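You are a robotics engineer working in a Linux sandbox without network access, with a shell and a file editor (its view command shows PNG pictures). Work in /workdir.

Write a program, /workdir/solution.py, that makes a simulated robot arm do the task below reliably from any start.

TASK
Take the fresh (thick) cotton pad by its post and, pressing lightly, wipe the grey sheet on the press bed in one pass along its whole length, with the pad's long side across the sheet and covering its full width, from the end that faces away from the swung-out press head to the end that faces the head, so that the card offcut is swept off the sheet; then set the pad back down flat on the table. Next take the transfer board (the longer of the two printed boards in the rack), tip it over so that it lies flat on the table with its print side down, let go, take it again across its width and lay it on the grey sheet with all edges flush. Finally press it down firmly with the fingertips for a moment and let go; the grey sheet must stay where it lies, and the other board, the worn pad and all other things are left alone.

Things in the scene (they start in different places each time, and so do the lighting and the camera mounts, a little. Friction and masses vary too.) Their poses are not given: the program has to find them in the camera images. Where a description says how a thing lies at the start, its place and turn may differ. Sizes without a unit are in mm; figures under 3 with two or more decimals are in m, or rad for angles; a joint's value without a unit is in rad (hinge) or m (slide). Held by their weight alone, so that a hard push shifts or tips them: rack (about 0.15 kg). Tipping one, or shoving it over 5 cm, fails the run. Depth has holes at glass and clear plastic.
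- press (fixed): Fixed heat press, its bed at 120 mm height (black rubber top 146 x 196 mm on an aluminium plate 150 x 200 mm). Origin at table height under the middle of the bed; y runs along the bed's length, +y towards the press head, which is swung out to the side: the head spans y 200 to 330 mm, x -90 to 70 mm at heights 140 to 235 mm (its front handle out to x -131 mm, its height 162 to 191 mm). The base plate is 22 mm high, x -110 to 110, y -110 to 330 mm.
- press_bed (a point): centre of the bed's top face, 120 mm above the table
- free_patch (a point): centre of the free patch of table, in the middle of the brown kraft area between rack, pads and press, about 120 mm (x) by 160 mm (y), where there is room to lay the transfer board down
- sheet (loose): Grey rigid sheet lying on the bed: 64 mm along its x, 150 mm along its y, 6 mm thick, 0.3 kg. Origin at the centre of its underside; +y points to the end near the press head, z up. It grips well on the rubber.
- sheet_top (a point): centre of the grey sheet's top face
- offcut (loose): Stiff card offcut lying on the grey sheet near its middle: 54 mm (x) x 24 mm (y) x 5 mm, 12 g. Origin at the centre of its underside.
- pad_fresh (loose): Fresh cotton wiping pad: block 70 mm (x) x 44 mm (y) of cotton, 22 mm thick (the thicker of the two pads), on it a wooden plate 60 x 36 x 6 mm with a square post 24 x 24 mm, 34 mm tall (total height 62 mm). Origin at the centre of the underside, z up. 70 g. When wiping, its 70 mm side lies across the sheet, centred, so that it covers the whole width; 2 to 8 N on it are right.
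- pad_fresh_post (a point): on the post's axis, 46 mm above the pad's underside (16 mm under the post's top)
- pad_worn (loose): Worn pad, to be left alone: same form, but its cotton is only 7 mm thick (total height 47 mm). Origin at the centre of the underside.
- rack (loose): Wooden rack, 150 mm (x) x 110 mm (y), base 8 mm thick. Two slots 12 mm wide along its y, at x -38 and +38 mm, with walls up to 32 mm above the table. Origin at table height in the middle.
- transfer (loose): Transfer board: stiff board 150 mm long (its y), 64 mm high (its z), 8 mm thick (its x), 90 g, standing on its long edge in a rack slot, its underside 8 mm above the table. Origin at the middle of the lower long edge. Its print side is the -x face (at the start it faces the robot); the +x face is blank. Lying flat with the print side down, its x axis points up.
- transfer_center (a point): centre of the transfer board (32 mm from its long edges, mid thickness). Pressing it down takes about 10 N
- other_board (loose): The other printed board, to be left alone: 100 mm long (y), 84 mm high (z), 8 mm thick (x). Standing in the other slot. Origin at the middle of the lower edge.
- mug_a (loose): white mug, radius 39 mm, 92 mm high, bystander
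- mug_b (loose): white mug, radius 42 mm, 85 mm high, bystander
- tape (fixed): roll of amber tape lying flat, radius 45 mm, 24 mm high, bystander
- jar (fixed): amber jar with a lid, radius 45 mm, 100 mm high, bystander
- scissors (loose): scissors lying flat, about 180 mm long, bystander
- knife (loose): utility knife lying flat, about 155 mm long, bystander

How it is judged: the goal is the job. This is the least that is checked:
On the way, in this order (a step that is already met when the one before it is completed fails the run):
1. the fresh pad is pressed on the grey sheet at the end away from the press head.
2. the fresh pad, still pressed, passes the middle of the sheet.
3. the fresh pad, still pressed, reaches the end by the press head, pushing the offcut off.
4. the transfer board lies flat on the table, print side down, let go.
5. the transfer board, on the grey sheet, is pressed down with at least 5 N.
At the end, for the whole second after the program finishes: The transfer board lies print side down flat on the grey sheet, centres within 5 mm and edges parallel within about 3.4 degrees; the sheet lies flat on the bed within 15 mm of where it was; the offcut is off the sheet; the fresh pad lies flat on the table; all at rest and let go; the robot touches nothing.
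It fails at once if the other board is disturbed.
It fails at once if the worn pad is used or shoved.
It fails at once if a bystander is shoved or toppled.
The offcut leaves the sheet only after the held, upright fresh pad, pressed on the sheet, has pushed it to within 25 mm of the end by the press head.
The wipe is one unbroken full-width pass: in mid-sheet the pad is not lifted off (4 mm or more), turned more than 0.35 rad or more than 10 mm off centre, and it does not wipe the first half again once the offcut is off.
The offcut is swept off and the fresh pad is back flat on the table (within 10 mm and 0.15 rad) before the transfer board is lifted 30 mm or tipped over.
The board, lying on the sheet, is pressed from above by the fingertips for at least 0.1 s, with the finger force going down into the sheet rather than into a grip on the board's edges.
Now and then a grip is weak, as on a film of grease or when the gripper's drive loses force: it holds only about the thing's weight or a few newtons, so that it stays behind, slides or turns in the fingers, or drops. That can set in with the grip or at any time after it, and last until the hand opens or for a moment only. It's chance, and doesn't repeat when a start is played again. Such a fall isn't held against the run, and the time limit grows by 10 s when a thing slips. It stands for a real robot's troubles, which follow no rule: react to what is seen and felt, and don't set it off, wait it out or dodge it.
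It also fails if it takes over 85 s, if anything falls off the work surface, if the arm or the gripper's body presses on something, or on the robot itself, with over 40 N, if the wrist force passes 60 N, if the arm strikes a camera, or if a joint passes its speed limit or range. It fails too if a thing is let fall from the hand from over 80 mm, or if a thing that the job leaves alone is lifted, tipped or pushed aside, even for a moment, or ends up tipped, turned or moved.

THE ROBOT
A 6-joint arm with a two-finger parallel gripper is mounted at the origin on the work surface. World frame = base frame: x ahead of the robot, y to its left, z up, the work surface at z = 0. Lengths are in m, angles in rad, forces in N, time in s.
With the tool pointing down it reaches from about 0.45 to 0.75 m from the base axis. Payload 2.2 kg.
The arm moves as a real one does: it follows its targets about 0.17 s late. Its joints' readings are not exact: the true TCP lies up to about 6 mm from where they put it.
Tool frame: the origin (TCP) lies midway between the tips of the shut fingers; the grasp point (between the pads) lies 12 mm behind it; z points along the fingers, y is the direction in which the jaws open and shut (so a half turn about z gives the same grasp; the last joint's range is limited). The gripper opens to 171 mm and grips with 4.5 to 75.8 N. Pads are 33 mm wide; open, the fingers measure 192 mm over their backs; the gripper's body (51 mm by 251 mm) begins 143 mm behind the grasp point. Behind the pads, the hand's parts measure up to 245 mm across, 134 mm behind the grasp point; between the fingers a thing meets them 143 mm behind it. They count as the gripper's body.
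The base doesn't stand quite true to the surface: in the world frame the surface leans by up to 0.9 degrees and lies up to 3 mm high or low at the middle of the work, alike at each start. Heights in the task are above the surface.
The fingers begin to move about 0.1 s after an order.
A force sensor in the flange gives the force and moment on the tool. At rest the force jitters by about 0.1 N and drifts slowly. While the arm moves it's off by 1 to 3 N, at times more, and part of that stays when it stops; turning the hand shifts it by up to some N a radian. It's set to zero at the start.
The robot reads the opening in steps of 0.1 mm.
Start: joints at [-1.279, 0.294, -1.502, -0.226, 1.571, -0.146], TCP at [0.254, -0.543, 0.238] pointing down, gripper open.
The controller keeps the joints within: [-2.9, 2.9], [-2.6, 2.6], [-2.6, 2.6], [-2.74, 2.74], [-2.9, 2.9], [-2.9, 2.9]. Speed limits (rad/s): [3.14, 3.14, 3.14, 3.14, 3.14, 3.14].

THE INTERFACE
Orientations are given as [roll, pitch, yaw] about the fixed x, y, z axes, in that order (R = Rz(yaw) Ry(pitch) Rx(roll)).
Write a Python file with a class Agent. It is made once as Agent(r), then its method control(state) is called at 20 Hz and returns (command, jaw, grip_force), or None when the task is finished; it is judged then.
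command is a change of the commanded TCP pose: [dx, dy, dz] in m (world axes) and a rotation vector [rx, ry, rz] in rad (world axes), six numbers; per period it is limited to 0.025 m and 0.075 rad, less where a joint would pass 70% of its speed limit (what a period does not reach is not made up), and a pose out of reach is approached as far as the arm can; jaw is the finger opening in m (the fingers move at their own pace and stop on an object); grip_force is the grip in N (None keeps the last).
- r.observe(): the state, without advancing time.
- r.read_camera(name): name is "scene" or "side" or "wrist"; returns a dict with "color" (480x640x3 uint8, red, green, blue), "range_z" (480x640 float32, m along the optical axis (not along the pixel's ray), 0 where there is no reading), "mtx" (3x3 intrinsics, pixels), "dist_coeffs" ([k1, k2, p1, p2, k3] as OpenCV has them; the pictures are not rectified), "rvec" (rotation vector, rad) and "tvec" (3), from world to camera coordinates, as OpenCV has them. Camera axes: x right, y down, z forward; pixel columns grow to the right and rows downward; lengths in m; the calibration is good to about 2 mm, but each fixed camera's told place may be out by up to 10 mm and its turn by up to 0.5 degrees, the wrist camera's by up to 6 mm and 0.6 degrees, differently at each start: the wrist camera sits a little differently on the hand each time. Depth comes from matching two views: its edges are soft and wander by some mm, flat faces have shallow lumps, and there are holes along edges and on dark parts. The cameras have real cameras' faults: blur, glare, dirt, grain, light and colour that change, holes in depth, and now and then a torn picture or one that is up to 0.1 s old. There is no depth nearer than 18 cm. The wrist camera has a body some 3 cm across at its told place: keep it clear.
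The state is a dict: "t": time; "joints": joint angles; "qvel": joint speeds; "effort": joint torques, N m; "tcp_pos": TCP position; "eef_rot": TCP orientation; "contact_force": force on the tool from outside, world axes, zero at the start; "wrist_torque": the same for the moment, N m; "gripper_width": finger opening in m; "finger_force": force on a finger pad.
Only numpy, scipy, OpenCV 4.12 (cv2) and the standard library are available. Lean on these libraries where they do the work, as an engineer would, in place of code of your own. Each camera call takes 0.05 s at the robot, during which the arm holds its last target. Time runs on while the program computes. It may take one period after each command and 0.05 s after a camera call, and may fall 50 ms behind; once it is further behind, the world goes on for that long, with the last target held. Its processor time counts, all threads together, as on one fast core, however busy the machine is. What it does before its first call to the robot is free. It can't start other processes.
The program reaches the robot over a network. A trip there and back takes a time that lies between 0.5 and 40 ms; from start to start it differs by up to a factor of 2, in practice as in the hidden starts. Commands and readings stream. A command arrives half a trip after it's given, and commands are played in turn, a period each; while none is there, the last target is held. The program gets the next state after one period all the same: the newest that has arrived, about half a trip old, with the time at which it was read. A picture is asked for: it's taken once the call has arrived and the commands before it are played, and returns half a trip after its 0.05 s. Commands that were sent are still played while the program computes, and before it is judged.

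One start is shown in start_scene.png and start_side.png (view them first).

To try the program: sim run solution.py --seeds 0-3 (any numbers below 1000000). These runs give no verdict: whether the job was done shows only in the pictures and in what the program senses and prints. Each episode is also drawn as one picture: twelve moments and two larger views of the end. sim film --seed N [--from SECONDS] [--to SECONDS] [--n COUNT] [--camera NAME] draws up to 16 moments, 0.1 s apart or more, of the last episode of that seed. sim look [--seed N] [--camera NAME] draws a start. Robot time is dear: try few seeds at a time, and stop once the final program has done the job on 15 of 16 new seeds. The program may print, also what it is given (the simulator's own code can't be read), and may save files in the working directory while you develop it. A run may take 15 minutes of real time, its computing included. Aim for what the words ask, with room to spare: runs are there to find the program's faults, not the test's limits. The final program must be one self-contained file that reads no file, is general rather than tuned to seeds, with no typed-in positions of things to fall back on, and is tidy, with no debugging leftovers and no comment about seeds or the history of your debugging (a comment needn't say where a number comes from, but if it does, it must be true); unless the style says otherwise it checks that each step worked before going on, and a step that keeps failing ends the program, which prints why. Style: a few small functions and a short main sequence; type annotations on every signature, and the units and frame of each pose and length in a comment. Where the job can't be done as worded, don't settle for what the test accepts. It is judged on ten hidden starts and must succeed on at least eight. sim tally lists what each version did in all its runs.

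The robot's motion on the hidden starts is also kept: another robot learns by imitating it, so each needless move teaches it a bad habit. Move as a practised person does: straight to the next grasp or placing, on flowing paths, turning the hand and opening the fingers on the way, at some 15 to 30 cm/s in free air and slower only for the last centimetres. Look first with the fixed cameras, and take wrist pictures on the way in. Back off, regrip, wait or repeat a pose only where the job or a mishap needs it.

View /workdir/start_scene.png

View /workdir/start_side.png

```bash
cd /workdir; ls -la; sim --help; sim run --help; sim film --help; sim look --help; nproc; python3 -V
```

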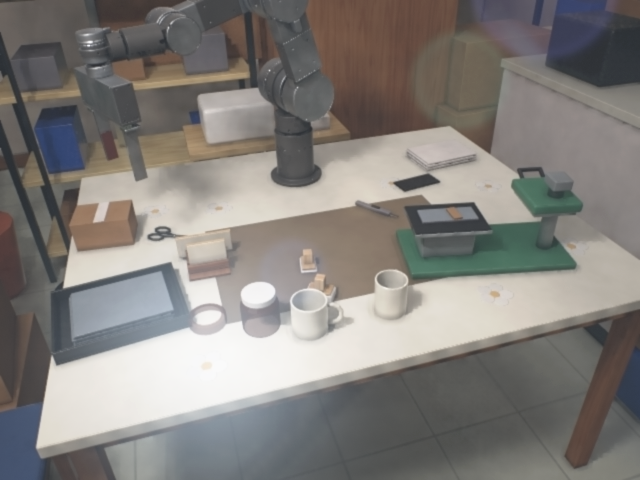

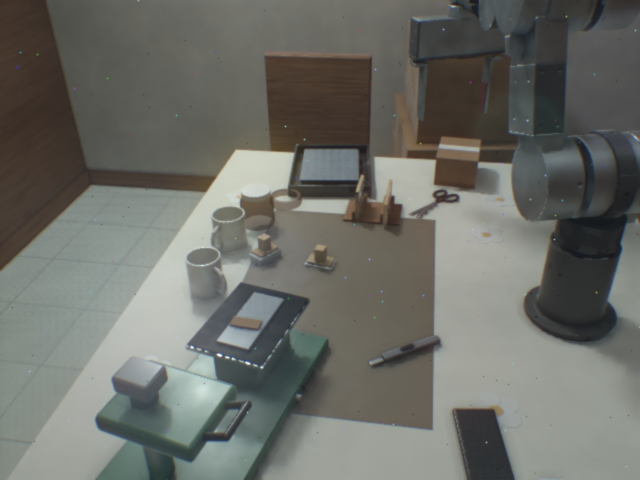

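```text
total 580
drwxr-xr-x  3 agent agent   4096 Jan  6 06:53 .
drwxr-xr-x 23 root  root    4096 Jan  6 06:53 ..
drwxr-xr-x  2 agent agent   4096 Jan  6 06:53 pics
-rw-r--r--  1 agent agent 301787 Jan  1  1970 start_scene.png
-rw-r--r--  1 agent agent 275007 Jan  1  1970 start_side.png
usage: sim [-h] {run,look,film,tally} ...

positional arguments:
  {run,look,film,tally}

options:
  -h, --help            show this help message and exit
usage: sim run [-h] [--seeds SEEDS] [--film] program

positional arguments:
  program

options:
  -h, --help     show this help message and exit
  --seeds SEEDS
  --film
usage: sim film [-h] [--seed SEED] [--from START] [--to STOP] [--n N]
                [--camera CAMERA]

options:
  -h, --help       show this help message and exit
  --seed SEED
  --from START
  --to STOP
  --n N
  --camera CAMERA
usage: sim look [-h] [--seed SEED] [--camera CAMERA]

options:
  -h, --help       show this help message and exit
  --seed SEED
  --camera CAMERA
4
Python 3.13.15
```

```bash
cd /workdir; mkdir -p dev data; cat > dev/probe0.py <<'E'
import numpy as np, pickle, time, os
class Agent:
    def __init__(s, r):
        s.r=r
    def control(s, st):
        d={'st':st}
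        for n in ('scene','side','wrist'):
            d[n]=[s.r.read_camera(n) for _ in range(3)]
        print(st, os.getcwd())
        print({k:(v if k not in('color','range_z') else v.shape) for k,v in d['wrist'][0].items()})
        pickle.dump(d,open('/workdir/data/p0_%d.pkl'%(time.time()*1000),'wb'))
        return None
E
sim run dev/probe0.py --seeds 0-7; ls data pics; python3 -c "import matplotlib; print(matplotlib.__version__)"; python3 -c "import scipy; print(scipy.__version__)"
```

```text
seed 0: ran (1.9 s)
  peaks (forces smoothed over 0.04 s; joint_speed as a share of its limit): {'wrist_N': 0.31, 'joint_speed': 0.0}
  printed:
    {'t': 0.0, 'joints': array([-1.27935953,  0.3021658 , -1.51234445, -0.22022586,  1.57089274,
           -0.14630239]), 'qvel': array([-0.00291424,  0.00433618, -0.00666324,  0.00429856, -0.00285023,
            0.00023851]), 'effort': array([ 1.53816494e-01, -4.35698734e+01,  2.76053416e+01, -6.35282264e+00,
           -3.62561913e-02,  1.36469523e-02]), 'tcp_pos': array([ 0.25252635, -0.53735389,  0.22761851]), 'eef_rot': array([-3.13807254,  0.02322303, -1.13301739]), 'contact_force': array([0., 0., 0.]), 'wrist_torque': array([-4.94620417e-05, -6.95946728e-04,  4.20985413e-04]), 'finger_force': 0.0, 'gripper_width': 0.1714} /workdir
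    {'color': (480, 640, 3), 'range_z': (480, 640), 'mtx': array([[391.39,   0.  , 319.61],
           [  0.  , 390.83, 235.37],
           [  0.  ,   0.  ,   1.  ]]), 'dist_coeffs': array([-5.494e-02,  6.203e-02,  2.200e-04, -4.000e-05, -2.105e-02]), 'rvec': array([-0.66633529,  2.99492549,  0.37535246]), 'tvec': array([-0.01350141,  0.54353763,  0.61646117])}
seed 1: ran (1.86 s)
  peaks (forces smoothed over 0.04 s; joint_speed as a share of its limit): {'wrist_N': 0.31, 'joint_speed': 0.0}
  printed:
    {'t': 0.0, 'joints': array([-1.27935818,  0.30216703, -1.51234633, -0.2202272 ,  1.57089312,
           -0.14629883]), 'qvel': array([-0.00363962,  0.00484752, -0.00650853,  0.00469147, -0.00083173,
            0.00115377]), 'effort': array([ 1.61161560e-01, -4.36142889e+01,  2.76221056e+01, -6.34779252e+00,
            1.17262959e-03,  3.16403548e-02]), 'tcp_pos': array([ 0.25252707, -0.53735311,  0.22761715]), 'eef_rot': array([-3.13807199,  0.02322474, -1.1330196 ]), 'contact_force': array([0., 0., 0.]), 'wrist_torque': array([0.00806642, 0.0053773 , 0.00303952]), 'finger_force': 0.0, 'gripper_width': 0.1714} /workdir
    {'color': (480, 640, 3), 'range_z': (480, 640), 'mtx': array([[391.39,   0.  , 319.61],
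           [  0.  , 390.83, 235.37],
           [  0.  ,   0.  ,   1.  ]]), 'dist_coeffs': array([-5.494e-02,  6.203e-02,  2.200e-04, -4.000e-05, -2.105e-02]), 'rvec': array([-0.66632072,  2.99495597,  0.37515511]), 'tvec': array([-0.01351352,  0.5436078 ,  0.61644744])}
seed 2: ran (1.92 s)
  peaks (forces smoothed over 0.04 s; joint_speed as a share of its limit): {'wrist_N': 0.31, 'joint_speed': 0.0}
  printed:
    {'t': 0.0, 'joints': array([-1.27935637,  0.30216708, -1.51234546, -0.22022599,  1.57089165,
           -0.14629775]), 'qvel': array([-0.00377043,  0.00419261, -0.00494574,  0.00511359, -0.00134   ,
           -0.0005328 ]), 'effort': array([ 1.53938172e-01, -4.36441456e+01,  2.76040180e+01, -6.35349787e+00,
           -3.31827830e-02, -2.42999892e-02]), 'tcp_pos': array([ 0.25252758, -0.53735273,  0.22761729]), 'eef_rot': array([-3.13807341,  0.02322535, -1.13301887]), 'contact_force': array([0., 0., 0.]), 'wrist_torque': array([-0.00012383,  0.00117187,  0.0008837 ]), 'finger_force': 0.0, 'gripper_width': 0.1714} /workdir
    {'color': (480, 640, 3), 'range_z': (480, 640), 'mtx': array([[391.39,   0.  , 319.61],
           [  0.  , 390.83, 235.37],
           [  0.  ,   0.  ,   1.  ]]), 'dist_coeffs': array([-5.494e-02,  6.203e-02,  2.200e-04, -4.000e-05, -2.105e-02]), 'rvec': array([-0.66633005,  2.99492438,  0.37535637]), 'tvec': array([-0.01349736,  0.5435563 ,  0.61643926])}
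seed 3: ran (1.93 s)
  peaks (forces smoothed over 0.04 s; joint_speed as a share of its limit): {'wrist_N': 0.31, 'joint_speed': 0.0}
  printed:
    {'t': 0.0, 'joints': array([-1.27935768,  0.30216683, -1.51234681, -0.22022614,  1.57089493,
           -0.14629954]), 'qvel': array([-0.00394318,  0.00518671, -0.00549799,  0.0053224 , -0.00218281,
           -0.00028646]), 'effort': array([ 1.25589207e-01, -4.36943077e+01,  2.75963873e+01, -6.31549785e+00,
           -1.71993841e-02, -4.75881016e-03]), 'tcp_pos': array([ 0.25252775, -0.53735233,  0.2276168 ]), 'eef_rot': array([-3.13806999,  0.0232258 , -1.13301838]), 'contact_force': array([0., 0., 0.]), 'wrist_torque': array([-0.00635024,  0.00099462,  0.00484095]), 'finger_force': 0.0, 'gripper_width': 0.1714} /workdir
    {'color': (480, 640, 3), 'range_z': (480, 640), 'mtx': array([[391.39,   0.  , 319.61],
           [  0.  , 390.83, 235.37],
           [  0.  ,   0.  ,   1.  ]]), 'dist_coeffs': array([-5.494e-02,  6.203e-02,  2.200e-04, -4.000e-05, -2.105e-02]), 'rvec': array([-0.66632426,  2.99492945,  0.37531897]), 'tvec': array([-0.0135043 ,  0.54355618,  0.61645473])}
seed 4: ran (1.88 s)
  peaks (forces smoothed over 0.04 s; joint_speed as a share of its limit): {'wrist_N': 0.31, 'joint_speed': 0.0}
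  printed:
    {'t': 0.0, 'joints': array([-1.27935787,  0.30216709, -1.51234584, -0.22022506,  1.5708934 ,
           -0.14629963]), 'qvel': array([-0.00355343,  0.004911  , -0.00591115,  0.0042669 , -0.00245974,
            0.00048802]), 'effort': array([ 1.48031180e-01, -4.36704259e+01,  2.75962356e+01, -6.34006588e+00,
           -6.34741135e-02, -1.84365188e-02]), 'tcp_pos': array([ 0.25252718, -0.53735252,  0.2276169 ]), 'eef_rot': array([-3.13807144,  0.02322639, -1.13301848]), 'contact_force': array([0., 0., 0.]), 'wrist_torque': array([ 0.00112648, -0.0021069 ,  0.00985926]), 'finger_force': 0.0, 'gripper_width': 0.1714} /workdir
    {'color': (480, 640, 3), 'range_z': (480, 640), 'mtx': array([[391.39,   0.  , 319.61],
           [  0.  , 390.83, 235.37],
           [  0.  ,   0.  ,   1.  ]]), 'dist_coeffs': array([-5.494e-02,  6.203e-02,  2.200e-04, -4.000e-05, -2.105e-02]), 'rvec': array([-0.66632783,  2.99494276,  0.37524219]), 'tvec': array([-0.01350724,  0.54357337,  0.61644658])}
seed 5: ran (1.87 s)
  peaks (forces smoothed over 0.04 s; joint_speed as a share of its limit): {'wrist_N': 0.31, 'joint_speed': 0.0}
  printed:
    {'t': 0.0, 'joints': array([-1.27935758,  0.30216566, -1.51234619, -0.22022819,  1.57089366,
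           -0.14630133]), 'qvel': array([-0.00315375,  0.00576966, -0.00612418,  0.00379889, -0.0016523 ,
            0.00022201]), 'effort': array([ 1.51381517e-01, -4.37325045e+01,  2.75623098e+01, -6.32445441e+00,
           -7.25649372e-02,  1.58675955e-02]), 'tcp_pos': array([ 0.2525277 , -0.53735339,  0.22761824]), 'eef_rot': array([-3.13807177,  0.02322218, -1.13301651]), 'contact_force': array([0., 0., 0.]), 'wrist_torque': array([-0.00948846, -0.00333719, -0.0008095 ]), 'finger_force': 0.0, 'gripper_width': 0.1714} /workdir
    {'color': (480, 640, 3), 'range_z': (480, 640), 'mtx': array([[391.39,   0.  , 319.61],
           [  0.  , 390.83, 235.37],
           [  0.  ,   0.  ,   1.  ]]), 'dist_coeffs': array([-5.494e-02,  6.203e-02,  2.200e-04, -4.000e-05, -2.105e-02]), 'rvec': array([-0.66631097,  2.9950393 ,  0.37461865]), 'tvec': array([-0.01354512,  0.54380784,  0.61643655])}
seed 6: ran (1.87 s)
  peaks (forces smoothed over 0.04 s; joint_speed as a share of its limit): {'wrist_N': 0.31, 'joint_speed': 0.0}
  printed:
    {'t': 0.0, 'joints': array([-1.27935965,  0.30216544, -1.51234624, -0.22022672,  1.57089121,
           -0.14629799]), 'qvel': array([-0.00400584,  0.00556699, -0.00553551,  0.00418408, -0.00231164,
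            0.00056628]), 'effort': array([ 1.37498747e-01, -4.36740008e+01,  2.76017769e+01, -6.30832442e+00,
           -7.66911580e-04,  1.52442892e-02]), 'tcp_pos': array([ 0.25252571, -0.53735368,  0.22761803]), 'eef_rot': array([-3.13807408,  0.02322384, -1.13302192]), 'contact_force': array([0., 0., 0.]), 'wrist_torque': array([ 0.00117359, -0.00634983,  0.00437844]), 'finger_force': 0.0, 'gripper_width': 0.1714} /workdir
    {'color': (480, 640, 3), 'range_z': (480, 640), 'mtx': array([[391.39,   0.  , 319.61],
           [  0.  , 390.83, 235.37],
           [  0.  ,   0.  ,   1.  ]]), 'dist_coeffs': array([-5.494e-02,  6.203e-02,  2.200e-04, -4.000e-05, -2.105e-02]), 'rvec': array([-0.66632072,  2.99495597,  0.37515511]), 'tvec': array([-0.01351378,  0.54360821,  0.61644951])}
seed 7: ran (1.9 s)
  peaks (forces smoothed over 0.04 s; joint_speed as a share of its limit): {'wrist_N': 0.31, 'joint_speed': 0.0}
  printed:
    {'t': 0.0, 'joints': array([-1.27935916,  0.30216713, -1.51234653, -0.22022871,  1.57089341,
           -0.14630089]), 'qvel': array([-0.00385707,  0.00470224, -0.00555737,  0.00482959, -0.00110581,
           -0.00036783]), 'effort': array([  0.14715168, -43.63581257,  27.57432336,  -6.2760224 ,
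            -0.05913615,  -0.04700563]), 'tcp_pos': array([ 0.25252675, -0.53735371,  0.22761732]), 'eef_rot': array([-3.13807183,  0.0232235 , -1.13301852]), 'contact_force': array([0., 0., 0.]), 'wrist_torque': array([ 0.00748279, -0.00260819, -0.00690889]), 'finger_force': 0.0, 'gripper_width': 0.1714} /workdir
    {'color': (480, 640, 3), 'range_z': (480, 640), 'mtx': array([[391.39,   0.  , 319.61],
           [  0.  , 390.83, 235.37],
           [  0.  ,   0.  ,   1.  ]]), 'dist_coeffs': array([-5.494e-02,  6.203e-02,  2.200e-04, -4.000e-05, -2.105e-02]), 'rvec': array([-0.66633529,  2.99492549,  0.37535246]), 'tvec': array([-0.01349837,  0.54353798,  0.61644026])}
8 run
data:
p0_1799218413109.pkl
p0_1799218413150.pkl
p0_1799218413478.pkl
p0_1799218413597.pkl
p0_1799218420657.pkl
p0_1799218420704.pkl
p0_1799218421008.pkl
p0_1799218421866.pkl

pics:
1.16.1
Traceback (most recent call last):
  File "<string>", line 1, in <module>
    import matplotlib; print(matplotlib.__version__)
    ^^^^^^^^^^^^^^^^^
ModuleNotFoundError: No module named 'matplotlib'
```

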